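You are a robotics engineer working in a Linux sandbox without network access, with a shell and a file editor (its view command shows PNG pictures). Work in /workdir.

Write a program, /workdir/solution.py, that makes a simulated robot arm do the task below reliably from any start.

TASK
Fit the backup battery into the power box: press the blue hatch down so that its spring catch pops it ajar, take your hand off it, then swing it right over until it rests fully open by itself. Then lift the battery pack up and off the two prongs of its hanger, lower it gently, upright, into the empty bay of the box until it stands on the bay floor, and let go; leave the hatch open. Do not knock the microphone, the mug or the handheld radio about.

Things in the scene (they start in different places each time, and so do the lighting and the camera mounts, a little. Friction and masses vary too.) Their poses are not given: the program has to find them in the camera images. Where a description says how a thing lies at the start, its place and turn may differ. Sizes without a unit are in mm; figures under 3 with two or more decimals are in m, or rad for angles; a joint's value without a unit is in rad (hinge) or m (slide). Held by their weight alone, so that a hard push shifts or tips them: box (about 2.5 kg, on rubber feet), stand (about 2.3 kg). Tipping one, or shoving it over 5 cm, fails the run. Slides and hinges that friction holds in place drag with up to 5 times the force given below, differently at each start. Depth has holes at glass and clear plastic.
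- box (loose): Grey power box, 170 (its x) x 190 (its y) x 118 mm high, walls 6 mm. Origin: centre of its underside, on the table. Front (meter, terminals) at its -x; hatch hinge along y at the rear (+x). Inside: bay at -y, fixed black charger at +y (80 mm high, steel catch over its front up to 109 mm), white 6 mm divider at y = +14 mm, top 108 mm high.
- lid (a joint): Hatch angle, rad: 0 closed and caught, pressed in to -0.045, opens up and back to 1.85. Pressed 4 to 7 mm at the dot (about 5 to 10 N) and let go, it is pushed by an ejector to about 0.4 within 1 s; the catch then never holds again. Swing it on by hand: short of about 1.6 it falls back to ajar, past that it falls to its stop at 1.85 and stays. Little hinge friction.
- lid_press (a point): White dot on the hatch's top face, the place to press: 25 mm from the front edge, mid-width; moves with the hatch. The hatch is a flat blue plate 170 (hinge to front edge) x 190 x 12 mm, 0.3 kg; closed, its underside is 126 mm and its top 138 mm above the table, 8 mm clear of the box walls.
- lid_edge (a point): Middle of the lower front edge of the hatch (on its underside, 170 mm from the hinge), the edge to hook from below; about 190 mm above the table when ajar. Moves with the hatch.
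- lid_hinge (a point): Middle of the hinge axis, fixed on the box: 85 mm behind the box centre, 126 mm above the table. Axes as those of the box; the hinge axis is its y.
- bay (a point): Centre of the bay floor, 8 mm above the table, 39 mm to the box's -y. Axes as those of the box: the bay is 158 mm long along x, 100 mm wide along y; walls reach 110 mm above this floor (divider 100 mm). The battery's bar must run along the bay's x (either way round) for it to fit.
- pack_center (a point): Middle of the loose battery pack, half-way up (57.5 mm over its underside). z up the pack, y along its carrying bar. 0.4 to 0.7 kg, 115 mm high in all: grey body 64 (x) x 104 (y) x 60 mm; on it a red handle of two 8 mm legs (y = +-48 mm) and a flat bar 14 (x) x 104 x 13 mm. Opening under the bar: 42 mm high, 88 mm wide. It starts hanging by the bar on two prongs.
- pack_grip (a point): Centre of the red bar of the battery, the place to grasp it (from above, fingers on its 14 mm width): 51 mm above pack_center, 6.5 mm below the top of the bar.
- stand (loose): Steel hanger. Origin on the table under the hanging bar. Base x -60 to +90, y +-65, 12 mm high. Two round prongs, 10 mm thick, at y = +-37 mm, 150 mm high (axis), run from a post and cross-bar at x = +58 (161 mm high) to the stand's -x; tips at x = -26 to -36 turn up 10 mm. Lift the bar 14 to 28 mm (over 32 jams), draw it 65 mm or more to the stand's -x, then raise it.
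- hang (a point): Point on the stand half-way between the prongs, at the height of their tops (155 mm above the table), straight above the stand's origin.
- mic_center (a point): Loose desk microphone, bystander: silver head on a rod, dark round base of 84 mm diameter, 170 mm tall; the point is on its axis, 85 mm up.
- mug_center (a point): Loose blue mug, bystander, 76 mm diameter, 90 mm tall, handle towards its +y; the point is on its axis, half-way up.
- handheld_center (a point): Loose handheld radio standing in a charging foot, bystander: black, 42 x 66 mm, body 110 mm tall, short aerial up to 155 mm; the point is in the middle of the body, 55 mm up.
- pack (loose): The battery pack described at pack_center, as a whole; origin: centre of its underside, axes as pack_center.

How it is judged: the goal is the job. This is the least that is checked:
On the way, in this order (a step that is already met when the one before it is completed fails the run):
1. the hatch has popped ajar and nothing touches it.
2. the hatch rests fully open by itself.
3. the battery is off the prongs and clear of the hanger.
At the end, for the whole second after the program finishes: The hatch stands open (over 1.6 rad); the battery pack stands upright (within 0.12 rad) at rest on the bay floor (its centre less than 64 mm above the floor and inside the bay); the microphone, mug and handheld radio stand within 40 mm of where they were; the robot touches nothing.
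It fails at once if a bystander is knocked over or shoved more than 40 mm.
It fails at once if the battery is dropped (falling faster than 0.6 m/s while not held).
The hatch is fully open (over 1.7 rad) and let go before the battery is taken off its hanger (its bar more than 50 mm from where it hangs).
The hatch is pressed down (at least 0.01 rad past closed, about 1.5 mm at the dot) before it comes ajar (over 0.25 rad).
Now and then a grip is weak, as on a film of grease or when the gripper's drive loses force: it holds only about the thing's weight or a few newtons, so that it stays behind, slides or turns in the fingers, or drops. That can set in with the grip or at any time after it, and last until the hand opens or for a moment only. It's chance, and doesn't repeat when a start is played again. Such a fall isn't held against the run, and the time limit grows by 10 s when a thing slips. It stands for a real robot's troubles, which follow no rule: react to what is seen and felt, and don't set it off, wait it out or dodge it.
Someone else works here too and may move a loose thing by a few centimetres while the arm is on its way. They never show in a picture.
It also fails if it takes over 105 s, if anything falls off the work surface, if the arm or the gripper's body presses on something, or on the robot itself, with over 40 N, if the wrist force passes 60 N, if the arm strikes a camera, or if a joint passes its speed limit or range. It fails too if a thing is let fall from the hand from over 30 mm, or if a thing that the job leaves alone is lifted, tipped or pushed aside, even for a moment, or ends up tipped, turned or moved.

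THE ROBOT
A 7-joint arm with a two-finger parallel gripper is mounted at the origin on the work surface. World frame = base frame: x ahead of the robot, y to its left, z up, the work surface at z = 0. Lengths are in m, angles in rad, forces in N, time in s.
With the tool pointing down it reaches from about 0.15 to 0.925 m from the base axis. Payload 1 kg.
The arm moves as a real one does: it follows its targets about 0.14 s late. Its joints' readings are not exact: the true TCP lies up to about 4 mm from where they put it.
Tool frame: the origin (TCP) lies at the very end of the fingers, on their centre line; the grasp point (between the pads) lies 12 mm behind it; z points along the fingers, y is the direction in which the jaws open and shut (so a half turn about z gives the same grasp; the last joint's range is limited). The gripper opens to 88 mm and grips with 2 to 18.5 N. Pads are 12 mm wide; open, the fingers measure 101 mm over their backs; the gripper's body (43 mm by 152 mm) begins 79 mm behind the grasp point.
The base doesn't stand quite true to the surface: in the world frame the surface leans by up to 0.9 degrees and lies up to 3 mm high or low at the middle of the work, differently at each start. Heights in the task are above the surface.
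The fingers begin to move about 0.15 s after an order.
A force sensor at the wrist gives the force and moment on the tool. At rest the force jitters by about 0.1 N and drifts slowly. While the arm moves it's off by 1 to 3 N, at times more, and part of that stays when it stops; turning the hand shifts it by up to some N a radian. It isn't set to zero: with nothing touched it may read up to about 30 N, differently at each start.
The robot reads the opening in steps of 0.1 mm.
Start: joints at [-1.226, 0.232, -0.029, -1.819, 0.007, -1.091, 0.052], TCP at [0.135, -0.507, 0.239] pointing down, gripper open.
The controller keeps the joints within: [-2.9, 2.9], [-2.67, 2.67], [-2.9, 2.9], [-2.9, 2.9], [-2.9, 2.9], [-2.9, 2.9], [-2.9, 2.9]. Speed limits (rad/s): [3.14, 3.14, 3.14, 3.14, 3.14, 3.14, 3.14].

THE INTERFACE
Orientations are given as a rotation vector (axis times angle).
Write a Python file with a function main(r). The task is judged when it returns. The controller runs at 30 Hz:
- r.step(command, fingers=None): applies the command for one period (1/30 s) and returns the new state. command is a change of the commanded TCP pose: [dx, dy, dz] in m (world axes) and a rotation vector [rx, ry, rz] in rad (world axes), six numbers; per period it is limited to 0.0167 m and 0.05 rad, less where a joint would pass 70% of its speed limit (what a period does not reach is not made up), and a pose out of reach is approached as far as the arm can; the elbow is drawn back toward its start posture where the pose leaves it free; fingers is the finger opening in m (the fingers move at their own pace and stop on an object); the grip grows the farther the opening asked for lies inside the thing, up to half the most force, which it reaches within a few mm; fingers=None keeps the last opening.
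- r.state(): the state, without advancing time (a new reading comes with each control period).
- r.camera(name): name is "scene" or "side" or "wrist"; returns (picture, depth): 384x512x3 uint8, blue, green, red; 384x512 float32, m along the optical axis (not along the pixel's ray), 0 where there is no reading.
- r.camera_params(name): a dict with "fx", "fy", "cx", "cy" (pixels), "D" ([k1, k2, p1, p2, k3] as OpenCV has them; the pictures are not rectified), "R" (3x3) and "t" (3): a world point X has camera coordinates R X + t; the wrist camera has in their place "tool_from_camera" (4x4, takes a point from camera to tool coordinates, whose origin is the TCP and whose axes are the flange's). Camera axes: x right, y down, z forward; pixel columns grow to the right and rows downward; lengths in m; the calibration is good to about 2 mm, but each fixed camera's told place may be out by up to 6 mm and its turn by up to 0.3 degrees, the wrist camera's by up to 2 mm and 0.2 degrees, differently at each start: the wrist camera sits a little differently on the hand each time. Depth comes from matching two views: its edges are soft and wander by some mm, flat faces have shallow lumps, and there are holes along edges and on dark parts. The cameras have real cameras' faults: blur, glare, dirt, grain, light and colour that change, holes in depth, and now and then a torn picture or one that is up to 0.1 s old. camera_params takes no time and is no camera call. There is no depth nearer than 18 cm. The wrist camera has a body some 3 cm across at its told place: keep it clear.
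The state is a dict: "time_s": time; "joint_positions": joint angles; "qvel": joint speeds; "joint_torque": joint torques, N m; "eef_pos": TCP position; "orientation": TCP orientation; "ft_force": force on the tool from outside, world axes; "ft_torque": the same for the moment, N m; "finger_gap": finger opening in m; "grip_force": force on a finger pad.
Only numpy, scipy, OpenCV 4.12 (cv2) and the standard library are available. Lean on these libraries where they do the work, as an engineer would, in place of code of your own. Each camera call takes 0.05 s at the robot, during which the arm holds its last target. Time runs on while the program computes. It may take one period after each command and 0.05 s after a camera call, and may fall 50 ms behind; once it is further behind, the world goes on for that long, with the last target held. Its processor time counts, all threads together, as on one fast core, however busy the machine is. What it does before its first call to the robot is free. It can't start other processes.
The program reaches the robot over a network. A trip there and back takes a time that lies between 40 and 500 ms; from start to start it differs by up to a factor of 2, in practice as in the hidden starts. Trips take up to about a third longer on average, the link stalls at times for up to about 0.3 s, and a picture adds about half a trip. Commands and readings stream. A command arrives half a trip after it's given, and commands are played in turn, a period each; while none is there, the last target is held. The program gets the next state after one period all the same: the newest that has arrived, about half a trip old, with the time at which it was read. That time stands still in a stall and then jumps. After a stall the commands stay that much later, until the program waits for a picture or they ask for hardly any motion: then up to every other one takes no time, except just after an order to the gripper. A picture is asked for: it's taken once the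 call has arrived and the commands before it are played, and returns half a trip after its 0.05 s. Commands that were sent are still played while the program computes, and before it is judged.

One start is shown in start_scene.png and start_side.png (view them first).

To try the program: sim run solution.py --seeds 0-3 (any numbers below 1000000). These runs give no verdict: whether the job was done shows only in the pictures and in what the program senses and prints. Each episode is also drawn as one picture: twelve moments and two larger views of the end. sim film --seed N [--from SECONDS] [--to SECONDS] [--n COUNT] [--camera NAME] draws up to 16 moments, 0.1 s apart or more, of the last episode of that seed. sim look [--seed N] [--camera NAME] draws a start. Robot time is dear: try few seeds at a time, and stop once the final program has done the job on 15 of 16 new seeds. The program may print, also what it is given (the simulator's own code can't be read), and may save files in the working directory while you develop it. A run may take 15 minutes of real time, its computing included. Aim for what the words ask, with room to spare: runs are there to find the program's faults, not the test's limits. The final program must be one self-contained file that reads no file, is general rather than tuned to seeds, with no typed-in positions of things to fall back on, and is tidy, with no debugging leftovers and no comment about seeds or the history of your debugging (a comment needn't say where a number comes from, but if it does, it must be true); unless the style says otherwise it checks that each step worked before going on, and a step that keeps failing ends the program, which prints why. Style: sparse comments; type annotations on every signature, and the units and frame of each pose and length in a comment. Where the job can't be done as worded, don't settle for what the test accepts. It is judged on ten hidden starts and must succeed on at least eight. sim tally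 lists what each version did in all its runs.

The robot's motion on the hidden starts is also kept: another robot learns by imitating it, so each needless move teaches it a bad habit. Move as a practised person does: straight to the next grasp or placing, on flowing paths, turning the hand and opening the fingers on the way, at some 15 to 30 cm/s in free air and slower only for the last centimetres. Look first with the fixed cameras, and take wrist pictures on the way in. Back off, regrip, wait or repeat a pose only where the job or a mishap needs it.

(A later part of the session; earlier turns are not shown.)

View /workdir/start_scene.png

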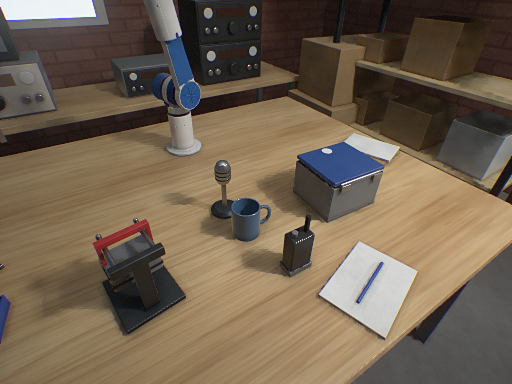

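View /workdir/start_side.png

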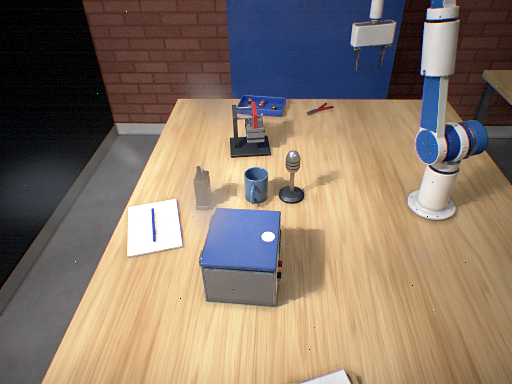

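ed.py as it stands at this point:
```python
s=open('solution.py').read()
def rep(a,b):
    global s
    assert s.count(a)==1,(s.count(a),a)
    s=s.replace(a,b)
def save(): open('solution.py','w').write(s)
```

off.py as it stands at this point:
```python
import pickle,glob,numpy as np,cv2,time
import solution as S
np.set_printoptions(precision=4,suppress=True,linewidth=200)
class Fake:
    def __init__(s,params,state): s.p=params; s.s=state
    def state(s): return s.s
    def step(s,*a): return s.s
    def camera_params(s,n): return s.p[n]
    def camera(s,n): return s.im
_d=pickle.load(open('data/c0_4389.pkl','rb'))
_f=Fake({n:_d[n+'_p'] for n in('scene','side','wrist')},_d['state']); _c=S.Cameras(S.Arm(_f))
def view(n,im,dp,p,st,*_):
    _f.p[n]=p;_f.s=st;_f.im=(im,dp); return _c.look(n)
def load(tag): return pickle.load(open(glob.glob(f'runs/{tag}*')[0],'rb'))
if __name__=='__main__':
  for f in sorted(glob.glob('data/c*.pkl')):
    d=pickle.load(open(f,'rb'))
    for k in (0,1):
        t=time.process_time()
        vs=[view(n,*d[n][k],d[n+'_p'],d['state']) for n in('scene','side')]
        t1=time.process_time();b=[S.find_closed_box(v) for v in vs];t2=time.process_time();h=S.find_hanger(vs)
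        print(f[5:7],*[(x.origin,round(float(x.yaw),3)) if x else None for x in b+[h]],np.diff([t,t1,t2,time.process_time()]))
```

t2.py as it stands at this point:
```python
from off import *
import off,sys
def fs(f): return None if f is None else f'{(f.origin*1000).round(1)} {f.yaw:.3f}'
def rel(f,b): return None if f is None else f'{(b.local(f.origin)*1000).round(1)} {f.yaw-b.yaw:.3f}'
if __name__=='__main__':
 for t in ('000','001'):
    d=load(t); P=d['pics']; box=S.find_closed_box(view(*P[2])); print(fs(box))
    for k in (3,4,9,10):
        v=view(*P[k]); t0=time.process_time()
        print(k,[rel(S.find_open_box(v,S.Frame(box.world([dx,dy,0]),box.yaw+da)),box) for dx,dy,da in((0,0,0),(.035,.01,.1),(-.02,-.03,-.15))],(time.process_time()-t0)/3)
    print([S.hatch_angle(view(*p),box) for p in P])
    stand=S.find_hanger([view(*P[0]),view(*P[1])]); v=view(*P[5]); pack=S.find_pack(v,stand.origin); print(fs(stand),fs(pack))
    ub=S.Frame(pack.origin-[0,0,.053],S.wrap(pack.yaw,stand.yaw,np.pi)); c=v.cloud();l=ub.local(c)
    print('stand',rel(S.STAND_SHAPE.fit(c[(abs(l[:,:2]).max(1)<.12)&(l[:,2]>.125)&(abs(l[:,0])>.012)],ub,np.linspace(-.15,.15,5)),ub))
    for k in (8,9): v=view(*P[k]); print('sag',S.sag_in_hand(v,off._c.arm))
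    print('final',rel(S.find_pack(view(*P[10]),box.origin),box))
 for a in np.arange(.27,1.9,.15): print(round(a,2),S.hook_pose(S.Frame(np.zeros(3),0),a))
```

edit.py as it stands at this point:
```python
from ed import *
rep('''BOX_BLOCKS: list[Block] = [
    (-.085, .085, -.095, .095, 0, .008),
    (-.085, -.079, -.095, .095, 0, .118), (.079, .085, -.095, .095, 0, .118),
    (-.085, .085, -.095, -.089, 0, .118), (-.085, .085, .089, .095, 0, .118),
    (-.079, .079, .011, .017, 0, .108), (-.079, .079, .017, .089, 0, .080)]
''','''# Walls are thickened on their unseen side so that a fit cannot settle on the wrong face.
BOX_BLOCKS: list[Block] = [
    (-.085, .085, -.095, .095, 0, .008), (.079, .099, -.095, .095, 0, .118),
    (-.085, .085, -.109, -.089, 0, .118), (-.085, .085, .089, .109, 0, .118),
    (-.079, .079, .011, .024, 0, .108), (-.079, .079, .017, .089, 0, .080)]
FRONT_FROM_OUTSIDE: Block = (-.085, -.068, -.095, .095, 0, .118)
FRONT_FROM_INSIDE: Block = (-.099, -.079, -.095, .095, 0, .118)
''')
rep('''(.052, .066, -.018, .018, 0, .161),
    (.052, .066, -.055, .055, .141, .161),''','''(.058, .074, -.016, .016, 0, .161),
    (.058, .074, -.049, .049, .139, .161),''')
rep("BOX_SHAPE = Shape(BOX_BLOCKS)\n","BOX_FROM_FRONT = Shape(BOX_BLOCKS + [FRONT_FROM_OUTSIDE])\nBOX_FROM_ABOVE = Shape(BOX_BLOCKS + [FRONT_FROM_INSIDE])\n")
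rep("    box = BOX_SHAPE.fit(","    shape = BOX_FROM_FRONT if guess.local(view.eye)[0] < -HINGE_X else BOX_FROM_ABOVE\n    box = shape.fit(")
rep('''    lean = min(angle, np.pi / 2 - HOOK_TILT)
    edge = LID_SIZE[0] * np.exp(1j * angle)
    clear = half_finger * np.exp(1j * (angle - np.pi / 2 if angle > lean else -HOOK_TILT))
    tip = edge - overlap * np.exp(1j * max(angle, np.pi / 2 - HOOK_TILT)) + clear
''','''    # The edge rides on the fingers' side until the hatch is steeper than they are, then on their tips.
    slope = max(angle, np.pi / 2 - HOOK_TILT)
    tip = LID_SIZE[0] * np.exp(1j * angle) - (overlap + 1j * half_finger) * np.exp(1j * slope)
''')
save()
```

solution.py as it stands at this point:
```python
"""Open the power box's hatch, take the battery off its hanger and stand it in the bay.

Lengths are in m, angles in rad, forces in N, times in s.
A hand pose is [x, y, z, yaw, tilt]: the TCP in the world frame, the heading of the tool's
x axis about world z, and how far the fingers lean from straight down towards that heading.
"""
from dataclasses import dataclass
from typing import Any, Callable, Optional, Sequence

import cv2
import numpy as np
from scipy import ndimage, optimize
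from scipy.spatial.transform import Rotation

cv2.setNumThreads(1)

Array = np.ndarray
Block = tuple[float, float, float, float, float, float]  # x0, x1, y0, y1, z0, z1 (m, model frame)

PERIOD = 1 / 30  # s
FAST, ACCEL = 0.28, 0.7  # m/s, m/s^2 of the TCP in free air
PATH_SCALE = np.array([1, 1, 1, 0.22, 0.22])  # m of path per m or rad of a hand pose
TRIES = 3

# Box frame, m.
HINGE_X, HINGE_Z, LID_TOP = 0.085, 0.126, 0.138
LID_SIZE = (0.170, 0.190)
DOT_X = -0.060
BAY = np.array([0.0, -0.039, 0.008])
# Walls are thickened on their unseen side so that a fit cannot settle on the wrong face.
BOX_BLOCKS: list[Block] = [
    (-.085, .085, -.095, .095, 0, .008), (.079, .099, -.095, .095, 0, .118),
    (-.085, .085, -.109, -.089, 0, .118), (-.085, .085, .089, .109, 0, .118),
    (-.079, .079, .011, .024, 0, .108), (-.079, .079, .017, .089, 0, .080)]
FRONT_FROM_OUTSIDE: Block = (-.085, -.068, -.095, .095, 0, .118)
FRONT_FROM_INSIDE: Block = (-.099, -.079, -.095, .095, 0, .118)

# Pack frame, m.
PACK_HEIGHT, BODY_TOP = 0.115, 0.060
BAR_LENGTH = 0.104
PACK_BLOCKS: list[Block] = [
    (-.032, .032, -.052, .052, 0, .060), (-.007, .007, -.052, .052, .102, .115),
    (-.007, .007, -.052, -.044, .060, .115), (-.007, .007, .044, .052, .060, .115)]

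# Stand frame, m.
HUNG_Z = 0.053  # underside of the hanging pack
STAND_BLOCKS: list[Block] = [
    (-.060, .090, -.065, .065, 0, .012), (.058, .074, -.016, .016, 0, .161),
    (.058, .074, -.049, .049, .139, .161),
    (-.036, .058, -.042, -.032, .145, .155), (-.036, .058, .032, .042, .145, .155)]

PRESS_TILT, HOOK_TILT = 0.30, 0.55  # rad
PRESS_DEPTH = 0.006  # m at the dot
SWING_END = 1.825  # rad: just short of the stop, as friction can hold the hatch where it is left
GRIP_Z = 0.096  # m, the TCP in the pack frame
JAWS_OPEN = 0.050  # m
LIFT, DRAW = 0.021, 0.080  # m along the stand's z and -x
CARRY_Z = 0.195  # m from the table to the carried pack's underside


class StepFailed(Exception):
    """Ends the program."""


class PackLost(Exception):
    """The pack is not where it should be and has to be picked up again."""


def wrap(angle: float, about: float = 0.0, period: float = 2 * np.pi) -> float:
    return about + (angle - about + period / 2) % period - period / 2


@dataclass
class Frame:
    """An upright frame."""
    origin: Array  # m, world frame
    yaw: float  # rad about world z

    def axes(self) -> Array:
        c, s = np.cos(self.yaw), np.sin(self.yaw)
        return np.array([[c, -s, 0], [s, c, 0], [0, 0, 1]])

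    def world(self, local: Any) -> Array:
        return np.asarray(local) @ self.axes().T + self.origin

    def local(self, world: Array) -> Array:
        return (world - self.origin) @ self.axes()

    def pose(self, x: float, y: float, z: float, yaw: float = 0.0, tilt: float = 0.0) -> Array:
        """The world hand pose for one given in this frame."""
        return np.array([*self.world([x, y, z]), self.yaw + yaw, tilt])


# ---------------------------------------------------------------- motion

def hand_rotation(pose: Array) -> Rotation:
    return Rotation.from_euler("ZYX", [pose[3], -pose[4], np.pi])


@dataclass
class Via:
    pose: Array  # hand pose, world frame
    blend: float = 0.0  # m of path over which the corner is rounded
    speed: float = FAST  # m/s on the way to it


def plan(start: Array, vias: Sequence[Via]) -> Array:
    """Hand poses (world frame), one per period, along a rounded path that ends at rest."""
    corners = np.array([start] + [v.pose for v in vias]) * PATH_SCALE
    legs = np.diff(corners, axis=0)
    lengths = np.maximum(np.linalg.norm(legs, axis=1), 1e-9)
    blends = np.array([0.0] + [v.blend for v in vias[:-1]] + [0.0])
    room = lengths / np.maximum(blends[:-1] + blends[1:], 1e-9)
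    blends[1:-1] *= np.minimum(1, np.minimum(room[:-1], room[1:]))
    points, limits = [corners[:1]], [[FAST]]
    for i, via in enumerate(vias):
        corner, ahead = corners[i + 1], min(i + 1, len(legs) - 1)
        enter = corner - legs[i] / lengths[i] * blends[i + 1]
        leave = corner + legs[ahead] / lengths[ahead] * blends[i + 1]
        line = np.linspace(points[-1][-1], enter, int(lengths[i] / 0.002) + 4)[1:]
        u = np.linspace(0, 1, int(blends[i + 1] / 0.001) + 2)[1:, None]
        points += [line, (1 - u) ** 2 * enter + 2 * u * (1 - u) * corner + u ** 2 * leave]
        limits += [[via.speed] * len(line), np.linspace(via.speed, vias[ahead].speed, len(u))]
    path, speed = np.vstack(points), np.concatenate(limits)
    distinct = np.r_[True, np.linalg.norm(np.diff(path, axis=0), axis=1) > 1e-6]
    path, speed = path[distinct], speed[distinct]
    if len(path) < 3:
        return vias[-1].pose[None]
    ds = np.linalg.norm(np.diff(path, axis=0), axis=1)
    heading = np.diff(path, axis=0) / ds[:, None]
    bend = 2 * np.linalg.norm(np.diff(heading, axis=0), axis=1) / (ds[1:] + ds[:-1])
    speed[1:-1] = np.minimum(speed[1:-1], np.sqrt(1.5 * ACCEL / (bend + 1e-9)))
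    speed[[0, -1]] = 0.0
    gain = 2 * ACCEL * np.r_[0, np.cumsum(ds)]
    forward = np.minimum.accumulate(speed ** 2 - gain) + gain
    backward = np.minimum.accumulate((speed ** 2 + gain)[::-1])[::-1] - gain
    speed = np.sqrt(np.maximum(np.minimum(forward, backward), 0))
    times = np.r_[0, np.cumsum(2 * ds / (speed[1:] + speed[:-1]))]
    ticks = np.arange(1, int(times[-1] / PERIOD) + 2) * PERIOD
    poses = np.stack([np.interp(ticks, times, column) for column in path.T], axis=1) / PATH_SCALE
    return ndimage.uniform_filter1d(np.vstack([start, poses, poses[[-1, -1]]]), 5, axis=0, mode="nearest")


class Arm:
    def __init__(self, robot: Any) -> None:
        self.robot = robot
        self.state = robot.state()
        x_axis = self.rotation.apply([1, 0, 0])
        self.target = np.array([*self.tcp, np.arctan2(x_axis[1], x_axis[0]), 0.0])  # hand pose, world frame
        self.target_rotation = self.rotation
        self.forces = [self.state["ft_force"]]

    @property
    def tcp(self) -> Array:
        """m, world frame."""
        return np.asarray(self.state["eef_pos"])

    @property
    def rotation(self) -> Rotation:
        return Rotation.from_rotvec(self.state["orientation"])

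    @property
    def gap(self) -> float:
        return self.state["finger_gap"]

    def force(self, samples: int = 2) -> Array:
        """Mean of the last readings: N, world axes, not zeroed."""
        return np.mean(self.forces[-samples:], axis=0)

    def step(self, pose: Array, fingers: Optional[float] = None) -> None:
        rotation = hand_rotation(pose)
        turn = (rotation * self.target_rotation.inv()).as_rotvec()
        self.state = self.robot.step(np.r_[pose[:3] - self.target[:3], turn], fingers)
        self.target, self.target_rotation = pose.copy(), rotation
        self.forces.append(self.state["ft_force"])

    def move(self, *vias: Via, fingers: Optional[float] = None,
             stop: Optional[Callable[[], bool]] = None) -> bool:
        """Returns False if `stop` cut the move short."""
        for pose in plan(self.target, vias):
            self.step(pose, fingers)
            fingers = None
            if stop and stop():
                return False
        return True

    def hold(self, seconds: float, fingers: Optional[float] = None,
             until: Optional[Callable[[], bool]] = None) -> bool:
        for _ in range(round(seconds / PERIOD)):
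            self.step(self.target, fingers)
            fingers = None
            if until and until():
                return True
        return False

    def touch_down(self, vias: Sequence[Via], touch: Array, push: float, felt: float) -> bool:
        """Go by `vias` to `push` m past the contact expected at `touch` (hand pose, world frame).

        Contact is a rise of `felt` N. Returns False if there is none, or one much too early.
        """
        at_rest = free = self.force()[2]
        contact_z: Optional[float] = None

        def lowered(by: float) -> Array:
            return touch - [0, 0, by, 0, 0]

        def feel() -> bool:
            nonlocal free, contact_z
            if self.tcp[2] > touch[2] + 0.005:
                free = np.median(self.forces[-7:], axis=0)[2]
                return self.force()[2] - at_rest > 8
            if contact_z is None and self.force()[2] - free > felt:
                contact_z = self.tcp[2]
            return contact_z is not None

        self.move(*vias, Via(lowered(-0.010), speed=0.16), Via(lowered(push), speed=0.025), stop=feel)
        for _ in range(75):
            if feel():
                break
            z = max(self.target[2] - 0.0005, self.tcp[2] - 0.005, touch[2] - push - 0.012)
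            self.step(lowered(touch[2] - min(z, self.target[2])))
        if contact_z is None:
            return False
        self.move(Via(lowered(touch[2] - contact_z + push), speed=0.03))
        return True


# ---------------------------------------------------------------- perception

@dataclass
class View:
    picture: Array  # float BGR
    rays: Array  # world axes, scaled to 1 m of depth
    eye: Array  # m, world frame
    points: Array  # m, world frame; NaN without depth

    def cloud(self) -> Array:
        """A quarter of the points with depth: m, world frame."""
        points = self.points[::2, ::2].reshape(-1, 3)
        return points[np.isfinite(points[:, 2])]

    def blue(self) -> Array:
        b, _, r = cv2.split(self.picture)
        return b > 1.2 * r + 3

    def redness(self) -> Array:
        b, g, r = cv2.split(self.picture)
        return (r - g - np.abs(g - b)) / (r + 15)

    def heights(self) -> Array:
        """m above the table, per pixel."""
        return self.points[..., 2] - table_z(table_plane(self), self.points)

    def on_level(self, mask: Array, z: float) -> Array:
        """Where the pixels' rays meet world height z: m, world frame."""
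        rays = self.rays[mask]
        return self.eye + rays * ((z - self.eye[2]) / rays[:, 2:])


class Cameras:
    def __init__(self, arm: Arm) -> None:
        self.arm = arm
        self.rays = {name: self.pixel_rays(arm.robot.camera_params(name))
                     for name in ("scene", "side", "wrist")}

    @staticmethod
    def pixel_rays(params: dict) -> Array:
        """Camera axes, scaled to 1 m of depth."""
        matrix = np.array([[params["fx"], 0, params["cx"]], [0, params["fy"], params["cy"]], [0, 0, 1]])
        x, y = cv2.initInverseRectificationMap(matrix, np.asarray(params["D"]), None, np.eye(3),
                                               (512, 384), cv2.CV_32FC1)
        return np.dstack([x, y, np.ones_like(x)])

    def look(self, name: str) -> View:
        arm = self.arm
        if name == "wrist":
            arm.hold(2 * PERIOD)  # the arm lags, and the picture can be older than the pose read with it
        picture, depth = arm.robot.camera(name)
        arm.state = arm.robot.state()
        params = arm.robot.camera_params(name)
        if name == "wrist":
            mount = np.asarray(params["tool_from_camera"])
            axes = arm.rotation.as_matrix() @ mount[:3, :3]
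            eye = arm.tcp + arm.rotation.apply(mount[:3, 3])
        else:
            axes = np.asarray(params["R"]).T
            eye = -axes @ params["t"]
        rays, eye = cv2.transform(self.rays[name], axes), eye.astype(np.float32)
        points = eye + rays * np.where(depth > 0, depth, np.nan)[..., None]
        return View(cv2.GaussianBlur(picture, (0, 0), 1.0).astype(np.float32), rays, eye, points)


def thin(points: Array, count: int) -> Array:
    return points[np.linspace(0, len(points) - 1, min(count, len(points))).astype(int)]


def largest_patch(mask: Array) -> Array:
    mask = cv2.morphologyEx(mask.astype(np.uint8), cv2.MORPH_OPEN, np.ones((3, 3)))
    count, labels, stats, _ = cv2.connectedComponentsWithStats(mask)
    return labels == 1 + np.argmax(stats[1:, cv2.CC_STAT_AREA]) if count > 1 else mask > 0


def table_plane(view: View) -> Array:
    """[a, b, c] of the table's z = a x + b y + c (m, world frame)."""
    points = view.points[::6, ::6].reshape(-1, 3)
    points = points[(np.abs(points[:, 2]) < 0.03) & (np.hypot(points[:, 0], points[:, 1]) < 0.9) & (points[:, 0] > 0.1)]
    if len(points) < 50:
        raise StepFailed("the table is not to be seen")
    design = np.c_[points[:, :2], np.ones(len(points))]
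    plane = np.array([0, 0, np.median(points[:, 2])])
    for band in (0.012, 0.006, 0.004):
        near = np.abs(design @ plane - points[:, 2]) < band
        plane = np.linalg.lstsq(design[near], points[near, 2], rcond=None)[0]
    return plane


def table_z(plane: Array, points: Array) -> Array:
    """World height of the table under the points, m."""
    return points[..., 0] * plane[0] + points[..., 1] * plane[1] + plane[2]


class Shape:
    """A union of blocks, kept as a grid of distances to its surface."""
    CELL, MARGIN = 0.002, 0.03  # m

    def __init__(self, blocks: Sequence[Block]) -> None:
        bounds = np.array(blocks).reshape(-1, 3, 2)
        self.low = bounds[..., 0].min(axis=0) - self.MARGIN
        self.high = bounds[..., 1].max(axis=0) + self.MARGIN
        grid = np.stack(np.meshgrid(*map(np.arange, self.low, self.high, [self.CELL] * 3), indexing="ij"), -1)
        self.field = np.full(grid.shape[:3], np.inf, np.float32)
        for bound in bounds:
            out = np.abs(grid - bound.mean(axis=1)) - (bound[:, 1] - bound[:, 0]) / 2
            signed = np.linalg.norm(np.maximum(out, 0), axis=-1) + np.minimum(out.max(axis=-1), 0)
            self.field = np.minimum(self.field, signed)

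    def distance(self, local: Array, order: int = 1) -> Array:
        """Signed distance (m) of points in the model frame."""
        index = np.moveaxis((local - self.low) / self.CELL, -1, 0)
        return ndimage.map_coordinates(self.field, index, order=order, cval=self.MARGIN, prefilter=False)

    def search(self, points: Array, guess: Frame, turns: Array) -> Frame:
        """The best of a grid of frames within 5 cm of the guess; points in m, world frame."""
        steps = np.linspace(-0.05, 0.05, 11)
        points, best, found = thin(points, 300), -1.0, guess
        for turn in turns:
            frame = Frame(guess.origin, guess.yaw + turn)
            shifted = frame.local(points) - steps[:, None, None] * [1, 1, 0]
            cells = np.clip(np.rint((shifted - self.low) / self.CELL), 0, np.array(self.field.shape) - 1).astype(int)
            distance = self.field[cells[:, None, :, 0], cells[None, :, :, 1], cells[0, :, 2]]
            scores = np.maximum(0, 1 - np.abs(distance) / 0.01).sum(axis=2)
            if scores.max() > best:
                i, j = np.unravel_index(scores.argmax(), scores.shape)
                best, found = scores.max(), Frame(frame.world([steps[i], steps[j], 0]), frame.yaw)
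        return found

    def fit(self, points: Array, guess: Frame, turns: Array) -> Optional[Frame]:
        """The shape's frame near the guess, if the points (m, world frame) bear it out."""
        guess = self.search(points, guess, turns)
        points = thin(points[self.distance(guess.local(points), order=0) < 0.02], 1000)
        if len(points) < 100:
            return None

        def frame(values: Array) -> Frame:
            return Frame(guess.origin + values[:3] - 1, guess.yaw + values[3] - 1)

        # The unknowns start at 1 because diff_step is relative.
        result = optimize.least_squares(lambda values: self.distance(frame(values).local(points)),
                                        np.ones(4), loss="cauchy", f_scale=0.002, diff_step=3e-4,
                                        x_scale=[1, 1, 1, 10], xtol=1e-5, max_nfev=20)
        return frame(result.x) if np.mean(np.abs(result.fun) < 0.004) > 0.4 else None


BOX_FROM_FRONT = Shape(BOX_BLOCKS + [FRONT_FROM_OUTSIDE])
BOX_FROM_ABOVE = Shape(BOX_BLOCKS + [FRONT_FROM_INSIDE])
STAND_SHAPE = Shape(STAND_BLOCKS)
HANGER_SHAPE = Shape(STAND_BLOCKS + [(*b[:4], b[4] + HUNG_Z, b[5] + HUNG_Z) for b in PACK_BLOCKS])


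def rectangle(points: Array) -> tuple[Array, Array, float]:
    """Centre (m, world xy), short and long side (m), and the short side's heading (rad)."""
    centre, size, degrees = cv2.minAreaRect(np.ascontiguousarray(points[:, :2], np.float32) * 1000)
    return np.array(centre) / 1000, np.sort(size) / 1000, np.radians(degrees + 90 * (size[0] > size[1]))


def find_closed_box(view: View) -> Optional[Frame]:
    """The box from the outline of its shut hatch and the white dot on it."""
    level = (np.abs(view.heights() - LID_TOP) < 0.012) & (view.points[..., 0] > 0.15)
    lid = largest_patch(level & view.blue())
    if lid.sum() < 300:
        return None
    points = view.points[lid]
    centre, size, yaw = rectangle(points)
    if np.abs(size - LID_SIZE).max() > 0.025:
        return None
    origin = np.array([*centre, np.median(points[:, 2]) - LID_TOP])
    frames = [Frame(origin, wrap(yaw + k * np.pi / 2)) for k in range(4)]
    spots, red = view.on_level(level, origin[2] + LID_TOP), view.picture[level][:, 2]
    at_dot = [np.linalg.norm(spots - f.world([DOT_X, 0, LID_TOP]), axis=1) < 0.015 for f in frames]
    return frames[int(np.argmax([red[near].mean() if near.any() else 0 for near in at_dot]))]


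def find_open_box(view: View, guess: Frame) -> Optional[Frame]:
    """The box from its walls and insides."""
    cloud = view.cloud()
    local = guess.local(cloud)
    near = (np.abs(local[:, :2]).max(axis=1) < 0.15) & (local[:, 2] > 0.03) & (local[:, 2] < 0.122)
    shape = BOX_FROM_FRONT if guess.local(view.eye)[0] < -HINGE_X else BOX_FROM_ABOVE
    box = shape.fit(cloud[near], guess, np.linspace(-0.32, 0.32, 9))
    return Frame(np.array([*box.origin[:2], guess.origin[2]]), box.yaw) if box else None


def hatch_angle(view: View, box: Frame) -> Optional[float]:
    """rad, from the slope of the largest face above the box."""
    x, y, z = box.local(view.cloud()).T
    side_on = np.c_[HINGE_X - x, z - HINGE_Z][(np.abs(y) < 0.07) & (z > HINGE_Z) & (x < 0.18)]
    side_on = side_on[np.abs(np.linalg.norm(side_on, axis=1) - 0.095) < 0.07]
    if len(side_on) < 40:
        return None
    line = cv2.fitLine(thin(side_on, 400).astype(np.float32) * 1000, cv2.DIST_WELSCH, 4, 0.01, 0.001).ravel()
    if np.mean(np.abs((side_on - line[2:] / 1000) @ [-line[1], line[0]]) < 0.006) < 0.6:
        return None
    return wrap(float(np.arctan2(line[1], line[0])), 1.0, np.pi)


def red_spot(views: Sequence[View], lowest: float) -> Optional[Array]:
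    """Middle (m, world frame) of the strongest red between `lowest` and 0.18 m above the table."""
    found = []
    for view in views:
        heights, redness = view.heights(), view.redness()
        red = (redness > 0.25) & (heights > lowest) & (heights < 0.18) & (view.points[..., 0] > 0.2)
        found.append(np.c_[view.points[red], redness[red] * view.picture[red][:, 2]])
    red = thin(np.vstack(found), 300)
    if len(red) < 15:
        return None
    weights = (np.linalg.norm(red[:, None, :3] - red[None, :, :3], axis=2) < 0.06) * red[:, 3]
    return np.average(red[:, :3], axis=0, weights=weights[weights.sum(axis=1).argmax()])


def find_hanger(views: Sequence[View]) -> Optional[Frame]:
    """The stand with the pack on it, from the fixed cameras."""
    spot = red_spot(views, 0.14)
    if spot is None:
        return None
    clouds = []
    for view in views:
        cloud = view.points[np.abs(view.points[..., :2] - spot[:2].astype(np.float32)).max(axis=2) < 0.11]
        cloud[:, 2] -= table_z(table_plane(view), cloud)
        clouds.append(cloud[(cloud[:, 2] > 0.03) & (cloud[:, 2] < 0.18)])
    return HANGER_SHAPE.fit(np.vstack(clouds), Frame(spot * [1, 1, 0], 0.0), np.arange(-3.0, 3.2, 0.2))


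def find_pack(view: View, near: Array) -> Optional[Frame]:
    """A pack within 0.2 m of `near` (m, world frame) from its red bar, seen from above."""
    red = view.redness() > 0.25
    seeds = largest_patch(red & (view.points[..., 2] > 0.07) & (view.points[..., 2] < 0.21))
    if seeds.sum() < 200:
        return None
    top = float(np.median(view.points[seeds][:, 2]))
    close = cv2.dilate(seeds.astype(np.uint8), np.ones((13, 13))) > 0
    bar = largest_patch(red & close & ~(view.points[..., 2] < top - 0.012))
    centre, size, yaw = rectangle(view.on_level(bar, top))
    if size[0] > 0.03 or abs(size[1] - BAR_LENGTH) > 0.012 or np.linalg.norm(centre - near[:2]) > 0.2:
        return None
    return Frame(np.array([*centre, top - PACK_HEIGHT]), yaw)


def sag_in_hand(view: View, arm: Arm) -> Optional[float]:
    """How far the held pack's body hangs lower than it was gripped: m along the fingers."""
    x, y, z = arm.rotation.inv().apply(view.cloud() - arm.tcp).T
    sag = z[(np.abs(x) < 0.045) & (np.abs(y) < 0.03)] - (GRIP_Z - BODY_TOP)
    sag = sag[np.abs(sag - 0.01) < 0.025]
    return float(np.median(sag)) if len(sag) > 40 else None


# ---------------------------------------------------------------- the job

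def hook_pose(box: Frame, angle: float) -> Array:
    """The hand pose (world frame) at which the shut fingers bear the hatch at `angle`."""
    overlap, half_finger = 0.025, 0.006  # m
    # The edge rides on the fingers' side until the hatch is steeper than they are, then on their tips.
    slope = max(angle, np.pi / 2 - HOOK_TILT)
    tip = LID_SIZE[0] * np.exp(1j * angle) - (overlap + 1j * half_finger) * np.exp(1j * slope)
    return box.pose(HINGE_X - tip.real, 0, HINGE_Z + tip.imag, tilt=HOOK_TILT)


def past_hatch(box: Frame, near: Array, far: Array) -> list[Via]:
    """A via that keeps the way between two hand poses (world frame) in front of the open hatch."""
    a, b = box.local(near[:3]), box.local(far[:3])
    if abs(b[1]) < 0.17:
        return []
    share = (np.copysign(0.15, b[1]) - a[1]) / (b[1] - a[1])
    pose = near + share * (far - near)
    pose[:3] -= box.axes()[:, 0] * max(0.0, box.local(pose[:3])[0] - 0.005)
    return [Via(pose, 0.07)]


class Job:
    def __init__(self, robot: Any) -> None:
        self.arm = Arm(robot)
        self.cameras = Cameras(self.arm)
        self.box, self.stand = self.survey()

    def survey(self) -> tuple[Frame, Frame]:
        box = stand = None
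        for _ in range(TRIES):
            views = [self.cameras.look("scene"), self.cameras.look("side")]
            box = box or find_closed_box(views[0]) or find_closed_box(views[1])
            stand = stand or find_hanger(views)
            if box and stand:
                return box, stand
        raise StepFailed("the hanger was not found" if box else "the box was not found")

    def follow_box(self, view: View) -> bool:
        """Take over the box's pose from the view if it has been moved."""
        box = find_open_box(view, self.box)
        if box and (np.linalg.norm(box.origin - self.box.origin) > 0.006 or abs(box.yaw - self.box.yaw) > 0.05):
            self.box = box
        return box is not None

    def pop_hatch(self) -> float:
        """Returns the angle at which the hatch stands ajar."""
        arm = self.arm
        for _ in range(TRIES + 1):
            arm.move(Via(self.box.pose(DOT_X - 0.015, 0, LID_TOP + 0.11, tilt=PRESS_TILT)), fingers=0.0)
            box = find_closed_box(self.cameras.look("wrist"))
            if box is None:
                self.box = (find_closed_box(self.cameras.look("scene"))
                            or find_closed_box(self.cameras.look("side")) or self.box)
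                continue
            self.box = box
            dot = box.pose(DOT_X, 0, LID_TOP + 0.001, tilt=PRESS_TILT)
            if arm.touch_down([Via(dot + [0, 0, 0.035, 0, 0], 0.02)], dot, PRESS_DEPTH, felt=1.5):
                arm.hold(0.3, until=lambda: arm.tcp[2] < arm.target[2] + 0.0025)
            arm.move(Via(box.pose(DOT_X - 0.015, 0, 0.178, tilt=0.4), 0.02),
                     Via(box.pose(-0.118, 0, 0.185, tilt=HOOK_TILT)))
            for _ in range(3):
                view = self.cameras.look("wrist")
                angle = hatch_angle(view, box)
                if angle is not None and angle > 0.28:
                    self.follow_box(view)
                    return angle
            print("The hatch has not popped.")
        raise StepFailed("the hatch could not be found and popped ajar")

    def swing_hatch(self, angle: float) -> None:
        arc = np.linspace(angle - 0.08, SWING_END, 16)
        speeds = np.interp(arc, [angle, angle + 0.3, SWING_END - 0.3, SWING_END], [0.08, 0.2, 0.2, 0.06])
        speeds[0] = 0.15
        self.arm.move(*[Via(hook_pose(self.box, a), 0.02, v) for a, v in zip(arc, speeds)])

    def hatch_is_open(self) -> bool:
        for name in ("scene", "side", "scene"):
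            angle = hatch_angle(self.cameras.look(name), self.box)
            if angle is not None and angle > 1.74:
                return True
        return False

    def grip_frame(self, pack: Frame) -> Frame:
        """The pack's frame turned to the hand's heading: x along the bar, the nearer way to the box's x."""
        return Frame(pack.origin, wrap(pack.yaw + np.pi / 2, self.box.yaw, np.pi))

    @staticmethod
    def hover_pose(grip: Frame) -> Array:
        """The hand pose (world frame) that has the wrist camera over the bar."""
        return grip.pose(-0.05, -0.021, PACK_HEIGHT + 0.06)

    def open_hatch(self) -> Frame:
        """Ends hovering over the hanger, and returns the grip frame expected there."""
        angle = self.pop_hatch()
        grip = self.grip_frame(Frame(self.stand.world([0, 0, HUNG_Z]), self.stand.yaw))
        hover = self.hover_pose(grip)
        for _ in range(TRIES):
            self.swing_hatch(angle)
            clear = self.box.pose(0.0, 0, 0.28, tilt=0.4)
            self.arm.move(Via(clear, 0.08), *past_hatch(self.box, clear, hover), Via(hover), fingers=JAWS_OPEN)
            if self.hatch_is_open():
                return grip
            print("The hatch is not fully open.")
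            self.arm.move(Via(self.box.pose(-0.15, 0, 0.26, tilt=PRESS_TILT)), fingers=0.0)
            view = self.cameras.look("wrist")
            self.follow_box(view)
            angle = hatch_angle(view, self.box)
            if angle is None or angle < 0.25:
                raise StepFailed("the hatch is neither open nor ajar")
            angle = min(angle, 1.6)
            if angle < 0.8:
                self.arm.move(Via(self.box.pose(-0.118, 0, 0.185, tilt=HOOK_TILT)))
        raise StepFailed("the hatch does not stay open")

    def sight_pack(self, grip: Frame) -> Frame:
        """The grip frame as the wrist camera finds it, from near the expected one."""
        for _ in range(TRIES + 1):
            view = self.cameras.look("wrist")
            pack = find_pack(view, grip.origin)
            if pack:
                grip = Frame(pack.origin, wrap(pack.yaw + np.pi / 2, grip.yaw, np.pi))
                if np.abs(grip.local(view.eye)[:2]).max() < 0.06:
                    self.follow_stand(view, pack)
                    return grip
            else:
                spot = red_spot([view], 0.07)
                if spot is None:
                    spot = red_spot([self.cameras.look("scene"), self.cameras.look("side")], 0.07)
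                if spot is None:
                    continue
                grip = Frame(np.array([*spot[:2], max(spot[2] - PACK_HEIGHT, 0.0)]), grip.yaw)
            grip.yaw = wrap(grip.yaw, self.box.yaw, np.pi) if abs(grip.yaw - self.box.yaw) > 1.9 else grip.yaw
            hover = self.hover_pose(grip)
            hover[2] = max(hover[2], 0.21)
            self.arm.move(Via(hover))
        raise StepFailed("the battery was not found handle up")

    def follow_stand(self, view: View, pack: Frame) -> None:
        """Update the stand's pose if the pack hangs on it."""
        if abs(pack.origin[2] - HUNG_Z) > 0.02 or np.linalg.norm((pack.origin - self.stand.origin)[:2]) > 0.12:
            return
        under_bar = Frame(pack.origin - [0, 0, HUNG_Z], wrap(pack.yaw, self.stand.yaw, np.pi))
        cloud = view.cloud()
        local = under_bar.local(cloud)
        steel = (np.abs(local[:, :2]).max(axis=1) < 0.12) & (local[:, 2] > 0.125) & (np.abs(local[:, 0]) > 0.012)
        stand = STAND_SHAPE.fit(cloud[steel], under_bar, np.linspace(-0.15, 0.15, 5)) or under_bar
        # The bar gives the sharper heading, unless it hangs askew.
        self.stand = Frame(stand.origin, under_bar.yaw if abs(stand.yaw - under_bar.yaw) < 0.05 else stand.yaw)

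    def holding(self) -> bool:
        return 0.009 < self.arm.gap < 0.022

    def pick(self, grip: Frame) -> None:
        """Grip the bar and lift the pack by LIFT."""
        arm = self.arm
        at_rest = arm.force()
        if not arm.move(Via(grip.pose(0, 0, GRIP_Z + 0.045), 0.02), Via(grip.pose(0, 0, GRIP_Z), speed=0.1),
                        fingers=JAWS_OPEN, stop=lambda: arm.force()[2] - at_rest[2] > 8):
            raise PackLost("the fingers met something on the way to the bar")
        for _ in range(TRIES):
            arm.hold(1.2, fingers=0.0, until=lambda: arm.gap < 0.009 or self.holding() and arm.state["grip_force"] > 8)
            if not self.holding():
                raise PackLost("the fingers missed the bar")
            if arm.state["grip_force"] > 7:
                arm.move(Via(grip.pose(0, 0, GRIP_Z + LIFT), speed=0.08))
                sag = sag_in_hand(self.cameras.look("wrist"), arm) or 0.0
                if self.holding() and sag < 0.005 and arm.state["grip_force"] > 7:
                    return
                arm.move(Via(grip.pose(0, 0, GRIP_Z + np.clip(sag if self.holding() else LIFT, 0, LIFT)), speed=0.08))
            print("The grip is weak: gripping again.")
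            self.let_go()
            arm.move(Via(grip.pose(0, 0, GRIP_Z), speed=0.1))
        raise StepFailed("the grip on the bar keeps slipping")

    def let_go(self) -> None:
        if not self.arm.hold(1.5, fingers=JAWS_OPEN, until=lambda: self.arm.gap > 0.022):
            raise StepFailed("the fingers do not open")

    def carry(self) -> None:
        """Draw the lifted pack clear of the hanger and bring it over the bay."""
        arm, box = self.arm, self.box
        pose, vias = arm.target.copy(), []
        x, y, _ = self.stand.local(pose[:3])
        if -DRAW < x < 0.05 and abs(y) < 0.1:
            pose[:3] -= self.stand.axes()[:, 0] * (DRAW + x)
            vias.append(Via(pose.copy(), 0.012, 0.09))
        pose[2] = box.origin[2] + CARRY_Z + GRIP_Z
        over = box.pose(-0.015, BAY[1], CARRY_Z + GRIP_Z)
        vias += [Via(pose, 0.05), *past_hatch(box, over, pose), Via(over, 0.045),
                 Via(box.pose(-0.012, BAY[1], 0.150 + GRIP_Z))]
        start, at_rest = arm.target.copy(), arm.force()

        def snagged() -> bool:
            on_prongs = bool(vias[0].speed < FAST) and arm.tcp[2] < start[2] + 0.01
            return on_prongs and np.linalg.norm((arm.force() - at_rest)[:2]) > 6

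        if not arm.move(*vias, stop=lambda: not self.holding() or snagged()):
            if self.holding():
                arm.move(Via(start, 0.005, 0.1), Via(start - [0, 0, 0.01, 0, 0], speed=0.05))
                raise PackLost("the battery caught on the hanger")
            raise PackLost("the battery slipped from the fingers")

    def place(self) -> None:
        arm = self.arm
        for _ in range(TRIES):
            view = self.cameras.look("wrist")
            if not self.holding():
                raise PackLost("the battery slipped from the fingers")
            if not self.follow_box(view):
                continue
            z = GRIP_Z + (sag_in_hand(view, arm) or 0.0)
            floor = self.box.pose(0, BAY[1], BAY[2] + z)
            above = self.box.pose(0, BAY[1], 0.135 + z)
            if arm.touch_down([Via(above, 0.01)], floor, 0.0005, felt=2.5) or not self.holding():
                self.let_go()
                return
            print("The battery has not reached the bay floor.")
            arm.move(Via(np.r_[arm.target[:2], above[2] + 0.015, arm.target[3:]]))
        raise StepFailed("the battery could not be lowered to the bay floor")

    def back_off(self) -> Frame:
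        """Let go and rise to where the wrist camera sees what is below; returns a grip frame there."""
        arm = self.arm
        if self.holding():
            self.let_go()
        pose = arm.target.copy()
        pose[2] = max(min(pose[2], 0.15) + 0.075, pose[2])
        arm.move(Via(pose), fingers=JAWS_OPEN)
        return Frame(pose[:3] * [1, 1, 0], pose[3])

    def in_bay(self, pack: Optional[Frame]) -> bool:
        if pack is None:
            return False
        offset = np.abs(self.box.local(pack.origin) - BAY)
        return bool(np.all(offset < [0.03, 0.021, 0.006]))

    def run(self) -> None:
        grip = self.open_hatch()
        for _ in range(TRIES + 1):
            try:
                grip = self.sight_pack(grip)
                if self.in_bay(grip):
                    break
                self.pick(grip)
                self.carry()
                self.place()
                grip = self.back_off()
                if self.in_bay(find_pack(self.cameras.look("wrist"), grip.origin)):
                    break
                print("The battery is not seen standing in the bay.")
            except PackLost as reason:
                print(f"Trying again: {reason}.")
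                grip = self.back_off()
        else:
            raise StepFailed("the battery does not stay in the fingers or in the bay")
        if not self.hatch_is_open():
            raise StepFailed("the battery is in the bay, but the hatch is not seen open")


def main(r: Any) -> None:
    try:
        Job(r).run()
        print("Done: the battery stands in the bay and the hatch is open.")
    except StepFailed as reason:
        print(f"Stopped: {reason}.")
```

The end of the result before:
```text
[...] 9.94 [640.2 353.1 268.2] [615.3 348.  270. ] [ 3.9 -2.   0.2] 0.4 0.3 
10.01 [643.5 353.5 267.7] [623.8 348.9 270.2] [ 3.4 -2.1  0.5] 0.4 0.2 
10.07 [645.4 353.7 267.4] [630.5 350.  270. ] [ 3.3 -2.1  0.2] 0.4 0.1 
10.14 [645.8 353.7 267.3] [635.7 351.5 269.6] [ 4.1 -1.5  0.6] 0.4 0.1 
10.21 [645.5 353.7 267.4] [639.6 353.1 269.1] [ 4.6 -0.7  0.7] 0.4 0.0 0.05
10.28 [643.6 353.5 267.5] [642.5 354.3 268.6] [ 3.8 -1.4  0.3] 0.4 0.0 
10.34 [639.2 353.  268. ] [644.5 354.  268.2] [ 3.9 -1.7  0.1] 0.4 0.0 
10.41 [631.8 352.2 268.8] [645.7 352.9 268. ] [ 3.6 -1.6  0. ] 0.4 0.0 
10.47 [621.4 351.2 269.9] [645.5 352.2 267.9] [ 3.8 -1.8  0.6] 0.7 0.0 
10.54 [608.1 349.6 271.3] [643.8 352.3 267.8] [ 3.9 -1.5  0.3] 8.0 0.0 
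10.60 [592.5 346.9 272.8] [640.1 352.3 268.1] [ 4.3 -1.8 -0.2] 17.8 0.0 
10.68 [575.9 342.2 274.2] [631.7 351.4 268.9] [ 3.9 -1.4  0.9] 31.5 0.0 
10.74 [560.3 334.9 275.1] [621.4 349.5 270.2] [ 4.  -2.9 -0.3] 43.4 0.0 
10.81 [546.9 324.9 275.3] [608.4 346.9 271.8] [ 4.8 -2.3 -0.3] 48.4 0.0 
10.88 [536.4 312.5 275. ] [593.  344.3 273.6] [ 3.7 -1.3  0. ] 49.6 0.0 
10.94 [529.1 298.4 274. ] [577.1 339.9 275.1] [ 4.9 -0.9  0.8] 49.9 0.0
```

```bash
cd /workdir; cat > edit.py <<'E'
from ed import *
import ed
def cut(a,b,new):
    s=ed.s; i=s.index(a); j=s.index(b,i); ed.s=s[:i]+new+s[j:]
cut("    def touch_down(","\n\n# ---------------------------------------------------------------- perception",'''    def touch_down(self, above: Via, touch: Array, push: float, felt: float) -> bool:
        """Go down until the force has risen by `felt` N.

        That is expected `push` m past `touch` (hand pose, world frame).
        Returns False if it does not come, or comes much too early.
        """
        at_rest = free = self.force()[2]

        def lowered(by: float) -> Array:
            return touch - [0, 0, by, 0, 0]

        def feel() -> bool:
            nonlocal free
            if self.tcp[2] > touch[2] + 0.005:
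                free = np.median(self.forces[-7:], axis=0)[2]
                return self.force()[2] - at_rest > 8
            return self.force()[2] - free > felt

        self.move(above, Via(lowered(-0.008), speed=0.16), Via(lowered(push), speed=0.03), stop=feel)
        for _ in range(60):
            if feel():
                return self.tcp[2] < touch[2] + 0.005
            # Readings come late, so the target may lead them by a few mm only.
            z = max(self.target[2] - 0.0005, self.tcp[2] - 0.005, touch[2] - push - 0.012)
            self.step(lowered(touch[2] - min(z, self.target[2])))
        return False
''')
rep("PRESS_DEPTH = 0.006  # m at the dot","PRESS_DEPTH, PRESS_FORCE = 0.010, 8.0  # m of target below the dot (the arm gives), N")
rep("JAWS_OPEN = 0.050  # m\n","JAWS_OPEN = 0.050  # m\nHOVER_Z = 0.192  # m from the table to the TCP: just above the hung bar and the bystanders\n")
rep('''            if arm.touch_down([Via(dot + [0, 0, 0.035, 0, 0], 0.02)], dot, PRESS_DEPTH, felt=1.5):
                arm.hold(0.3, until=lambda: arm.tcp[2] < arm.target[2] + 0.0025)
''','''            arm.touch_down(Via(dot + [0, 0, 0.035, 0, 0], 0.02), dot, PRESS_DEPTH, PRESS_FORCE + 2 * attempt)
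''')
rep("LID_TOP + 0.001, tilt","LID_TOP, tilt")
rep('''        for _ in range(TRIES + 1):
            arm.move(Via(self.box.pose(DOT_X''','''        for attempt in range(TRIES + 1):
            arm.move(Via(self.box.pose(DOT_X''')
rep('''            if arm.touch_down([Via(above, 0.01)], floor, 0.0005, felt=2.5) or not self.holding():
''','''            if arm.touch_down(Via(above, 0.01), floor, 0.002, felt=2.5) or not self.holding():
                arm.step(np.r_[arm.target[:2], np.clip(arm.tcp[2], arm.target[2], arm.target[2] + 0.004), arm.target[3:]])
''')
rep("STAND_SHAPE = Shape(STAND_BLOCKS)\n","")
cut("        guess = self.search(points, guess, turns)","\n\nBOX_FROM_FRONT",'''        frame = self.search(points, guess, turns)
        for scale in (0.005, 0.002):
            near = thin(points[self.distance(frame.local(points), order=0) < 0.025], 800)
            if len(near) < 100:
                return None
            # The unknowns start at 1 because diff_step is relative.
            result = optimize.least_squares(lambda values: self.distance(frame.changed(values - 1).local(near)),
                                            np.ones(4), loss="cauchy", f_scale=scale, diff_step=3e-4,
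                                            x_scale=[1, 1, 1, 10], ftol=1e-3, max_nfev=20)
            frame = frame.changed(result.x - 1)
        return frame if np.mean(np.abs(result.fun) < 0.004) > 0.4 else None
''')
rep('''    def pose(self, x''','''    def changed(self, by: Array) -> "Frame":
        """Shifted and turned by [x, y, z, yaw] (m, rad; world axes)."""
        return Frame(self.origin + by[:3], self.yaw + by[3])

    def pose(self, x''')
rep("np.linspace(-0.32, 0.32, 9)","np.linspace(-0.25, 0.25, 11)")
cut("def find_pack(","def sag_in_hand",'''def find_pack(view: View, near: Array) -> Optional[Frame]:
    """A hung or standing pack around `near` (m, world frame) from its red bar, seen from above."""
    table = float(table_z(table_plane(view), near))
    hung = table + HUNG_Z + PACK_HEIGHT
    red = (view.redness() > 0.25) & ~(view.points[..., 2] < table + 0.05)
    red[red] = np.linalg.norm(view.on_level(red, table + 0.14)[:, :2] - near[:2], axis=1) < 0.15
    handle = largest_patch(red)
    if handle.sum() < 400:
        return None
    heights = view.points[handle][:, 2]
    # The hung bar is too near for depth; the right level is the one that gives it its true length.
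    levels = [(hung, 0.005)]
    if np.isfinite(heights).mean() > 0.3:
        levels.append((float(np.nanpercentile(heights, 65)), 0.012))
    for top, tolerance in levels:
        centre, size, yaw = rectangle(view.on_level(handle, top))
        pack = Frame(np.array([*centre, top - PACK_HEIGHT]), yaw)
        eye = pack.local(view.eye)
        aside = np.maximum(np.abs(eye[:2]) - np.array(BAR_SIZE) / 2, 0)
        legs_seen = aside * (PACK_HEIGHT - BODY_TOP) / (eye[2] - BODY_TOP)
        width, length = size - legs_seen
        if width < 0.028 and abs(length - BAR_SIZE[1]) < tolerance:
            return Frame(pack.world([*(-np.sign(eye[:2]) * legs_seen / 2), 0]), yaw)
    return None


''')
rep("BAR_LENGTH = 0.104","BAR_SIZE = (0.014, 0.104)")
rep('''        self.box, self.stand = self.survey()

    def survey(self) -> tuple[Frame, Frame]:
''','''        self.box, self.stand, self.table = self.survey()

    def survey(self) -> tuple[Frame, Frame, Array]:
        """The box, the stand and the table's plane (world frame) from the fixed cameras."""
''')
rep("                return box, stand\n","                return box, stand, np.mean([table_plane(view) for view in views], axis=0)\n")
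cut("    def follow_box(","    def pop_hatch",'''    def follow_box(self, view: View) -> bool:
        box = find_open_box(view, self.box)
        self.box = box or self.box
        return box is not None

''')
cut("    @staticmethod\n    def hover_pose","    def open_hatch",'''    def hover_pose(self, grip: Frame) -> Array:
        """The hand pose (world frame) from which the wrist camera sees the whole bar."""
        pose = grip.pose(-0.022, 0, 0)
        pose[2] = table_z(self.table, pose) + HOVER_Z
        return pose

''')
rep('''            self.arm.move(Via(clear, 0.08), *past_hatch(self.box, clear, hover), Via(hover), fingers=JAWS_OPEN)
''','''            above = hover + np.r_[0.15 * (clear - hover)[:2], 0.04, 0, 0]
            self.arm.move(Via(clear, 0.08), *past_hatch(self.box, clear, above), Via(above, 0.06), Via(hover),
                          fingers=JAWS_OPEN)
''')
cut("    def sight_pack(","    def holding",'''    def sight_pack(self, grip: Frame) -> Frame:
        """The grip frame as the wrist camera finds it, starting from the expected one."""
        for _ in range(TRIES + 1):
            view = self.cameras.look("wrist")
            pack = find_pack(view, grip.origin)
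            if pack:
                grip = Frame(pack.origin, wrap(pack.yaw + np.pi / 2, grip.yaw, np.pi))
                if abs(grip.yaw - self.box.yaw) > 1.9:
                    grip = self.grip_frame(pack)
                if np.linalg.norm((self.hover_pose(grip) - self.arm.target)[[0, 1, 3]] * [1, 1, 0.1]) < 0.025:
                    if pack.origin[2] - table_z(self.table, pack.origin) > HUNG_Z - 0.015:
                        self.stand = Frame(pack.origin - [0, 0, HUNG_Z], wrap(pack.yaw, self.stand.yaw, np.pi))
                    return grip
            else:
                spot = red_spot([self.cameras.look("scene"), self.cameras.look("side")], 0.07)
                if spot is None:
                    continue
                grip = Frame(spot, grip.yaw)
            self.arm.move(Via(self.hover_pose(grip)))
        raise StepFailed("the battery was not found handle up")

''')
rep('''Via(grip.pose(0, 0, GRIP_Z + 0.045), 0.02), Via(grip.pose(0, 0, GRIP_Z), speed=0.1),''','''Via(grip.pose(0, 0, PACK_HEIGHT + 0.008), 0.012), Via(grip.pose(0, 0, GRIP_Z), speed=0.07),''')
rep("0.150 + GRIP_Z","0.145 + GRIP_Z"); rep("0.135 + z","0.130 + z")
save()
E
python3 edit.py; cat > t4.py <<'E'
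from off import *
from t2 import fs,rel
import sys,os
rng=np.random.default_rng(0)
for f in sorted(os.listdir('runs'))[int(sys.argv[1]):]:
    d=load(f[:3]); box=None
    for p in d['pics']:
        if p[0]!='wrist': continue
        v=view(*p); b=S.find_closed_box(v); st=p[4]
        if b: box=b; continue
        if box is None: continue
        l=box.local(st['eef_pos'])
        if abs(l[:2]).max()<.14 and st['finger_gap']<.02 and (S.hatch_angle(v,box) or 1)>.2:
            t0=time.process_time()
            R=[S.find_open_box(v,box.changed(np.r_[rng.uniform(-.04,.04,2),0,rng.uniform(-.15,.15)])) for _ in range(25)]
            A=np.array([[*box.local(r.origin)[:2]*1000,(r.yaw-box.yaw)*1000] for r in R if r])
            print(f[:3],st['time_s'],len(A),np.median(A,0).round(1),abs(A-np.median(A,0)).max(0).round(1),round((time.process_time()-t0)/25,3))
        elif st['finger_gap']>.02: print('   pack',f[:3],st['time_s'],fs(S.find_pack(v,st['eef_pos'])))
E
python3 t4.py 0;  python3 off.py | sed 's/array//g' | cut -c 80-
```

```text
000 6.8333 25 [-10.4   0.3 -19.4] [ 15.9   4.4 107.8] 0.02
000 7.0583 25 [ -9.7  -0.6 -21.8] [  8.3   4.3 107.9] 0.023
   pack 000 11.525 [536.6 206.9  50.8] 3.034
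000 18.475 25 [ -6.2  -1.5 -15.1] [18.7  0.3  0.6] 0.024
   pack 000 22.575 [ 600.4 -275.2    9.9] 1.890
001 6.3083 25 [-6.9 -0.2 -6.7] [ 16.2   4.7 110.1] 0.023
001 6.5167 25 [ -5.6  -1.2 -10.7] [ 16.1   4.4 110.1] 0.024
   pack 001 11.9083 [585.4 329.8  56.7] 0.471
001 19.3167 25 [-1.5 -1.7 -4.7] [18.9  0.2  2.6] 0.028
   pack 001 23.4 [ 509.3 -391.6   10.2] 1.303
002 7.9083 25 [-4.7  2.4 -7.4] [ 16.3   3.9 101.8] 0.027
   pack 002 13.5417 [ 518.5 -136.5   52.8] 0.437
002 20.1333 25 [-4.8  2.1 -7.4] [0.  0.  1.1] 0.028
   pack 002 23.9333 [533.2 299.2   7.5] 1.691
004 14.4583 25 [-2.3  2.3 -5.4] [  8.4   4.4 111.5] 0.027
   pack 004 19.9083 [551.4 209.7  51.4] 2.544
004 26.6583 25 [-0.8  2.  -2.1] [0.  0.  0.8] 0.026
   pack 004 30.3333 [ 546.  -328.     1.1] 1.462
005 22.4333 25 [-0.9  2.8 -8.9] [ 16.4   4.4 114.8] 0.029
   pack 005 27.95 [ 461.6 -148.1   52.4] 3.042
005 34.4667 25 [-0.   1.5 -2.9] [0.1 0.1 1.2] 0.03
   pack 005 38.3917 [525.2 208.4  10.2] 1.333
[ 0.4584, -0.1428, -0.0001]), -0.114) [0.0084 0.0173 0.0966]
[ 0.4582, -0.1435,  0.0001]), -0.116) [0.0105 0.0169 0.0957]
) (([ 0.5419,  0.2031, -0.0007]), -0.101) [0.0089 0.0175 0.097 ]
) (([ 0.542 ,  0.2038, -0.0001]), -0.089) [0.0086 0.0165 0.0876]
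) (([ 0.4738,  0.1406, -0.001 ]), -0.296) [0.0087 0.0153 0.0925]
 (([ 0.4733,  0.1398, -0.0008]), -0.309) [0.0088 0.0154 0.0922]
82) (([ 0.5874,  0.3258, -0.0008]), 0.441) [0.0099 0.0163 0.0873]
82) (([ 0.587 ,  0.3258, -0.0009]), 0.435) [0.0097 0.0169 0.0895]
([ 0.5173, -0.1329,  0.0003]), 0.432) [0.0089 0.0202 0.0741]
([ 0.5171, -0.1336, -0.    ]), 0.431) [0.007  0.0133 0.0801]
35) (([ 0.5506,  0.2123, -0.0006]), -0.596) [0.0095 0.015  0.0805]
66) (([ 0.5496,  0.2119, -0.0002]), -0.588) [0.0082 0.015  0.0837]
[ 0.4735, -0.2332, -0.0002]), -0.045) [0.0072 0.0144 0.0879]
[ 0.4731, -0.2334, -0.0002]), -0.05) [0.0086 0.0175 0.0976]
34) (([ 0.5414,  0.2366, -0.0008]), -0.21) [0.0081 0.0147 0.074 ]
32) (([ 0.5417,  0.2371, -0.0013]), -0.201) [0.0069 0.0129 0.0837]
```

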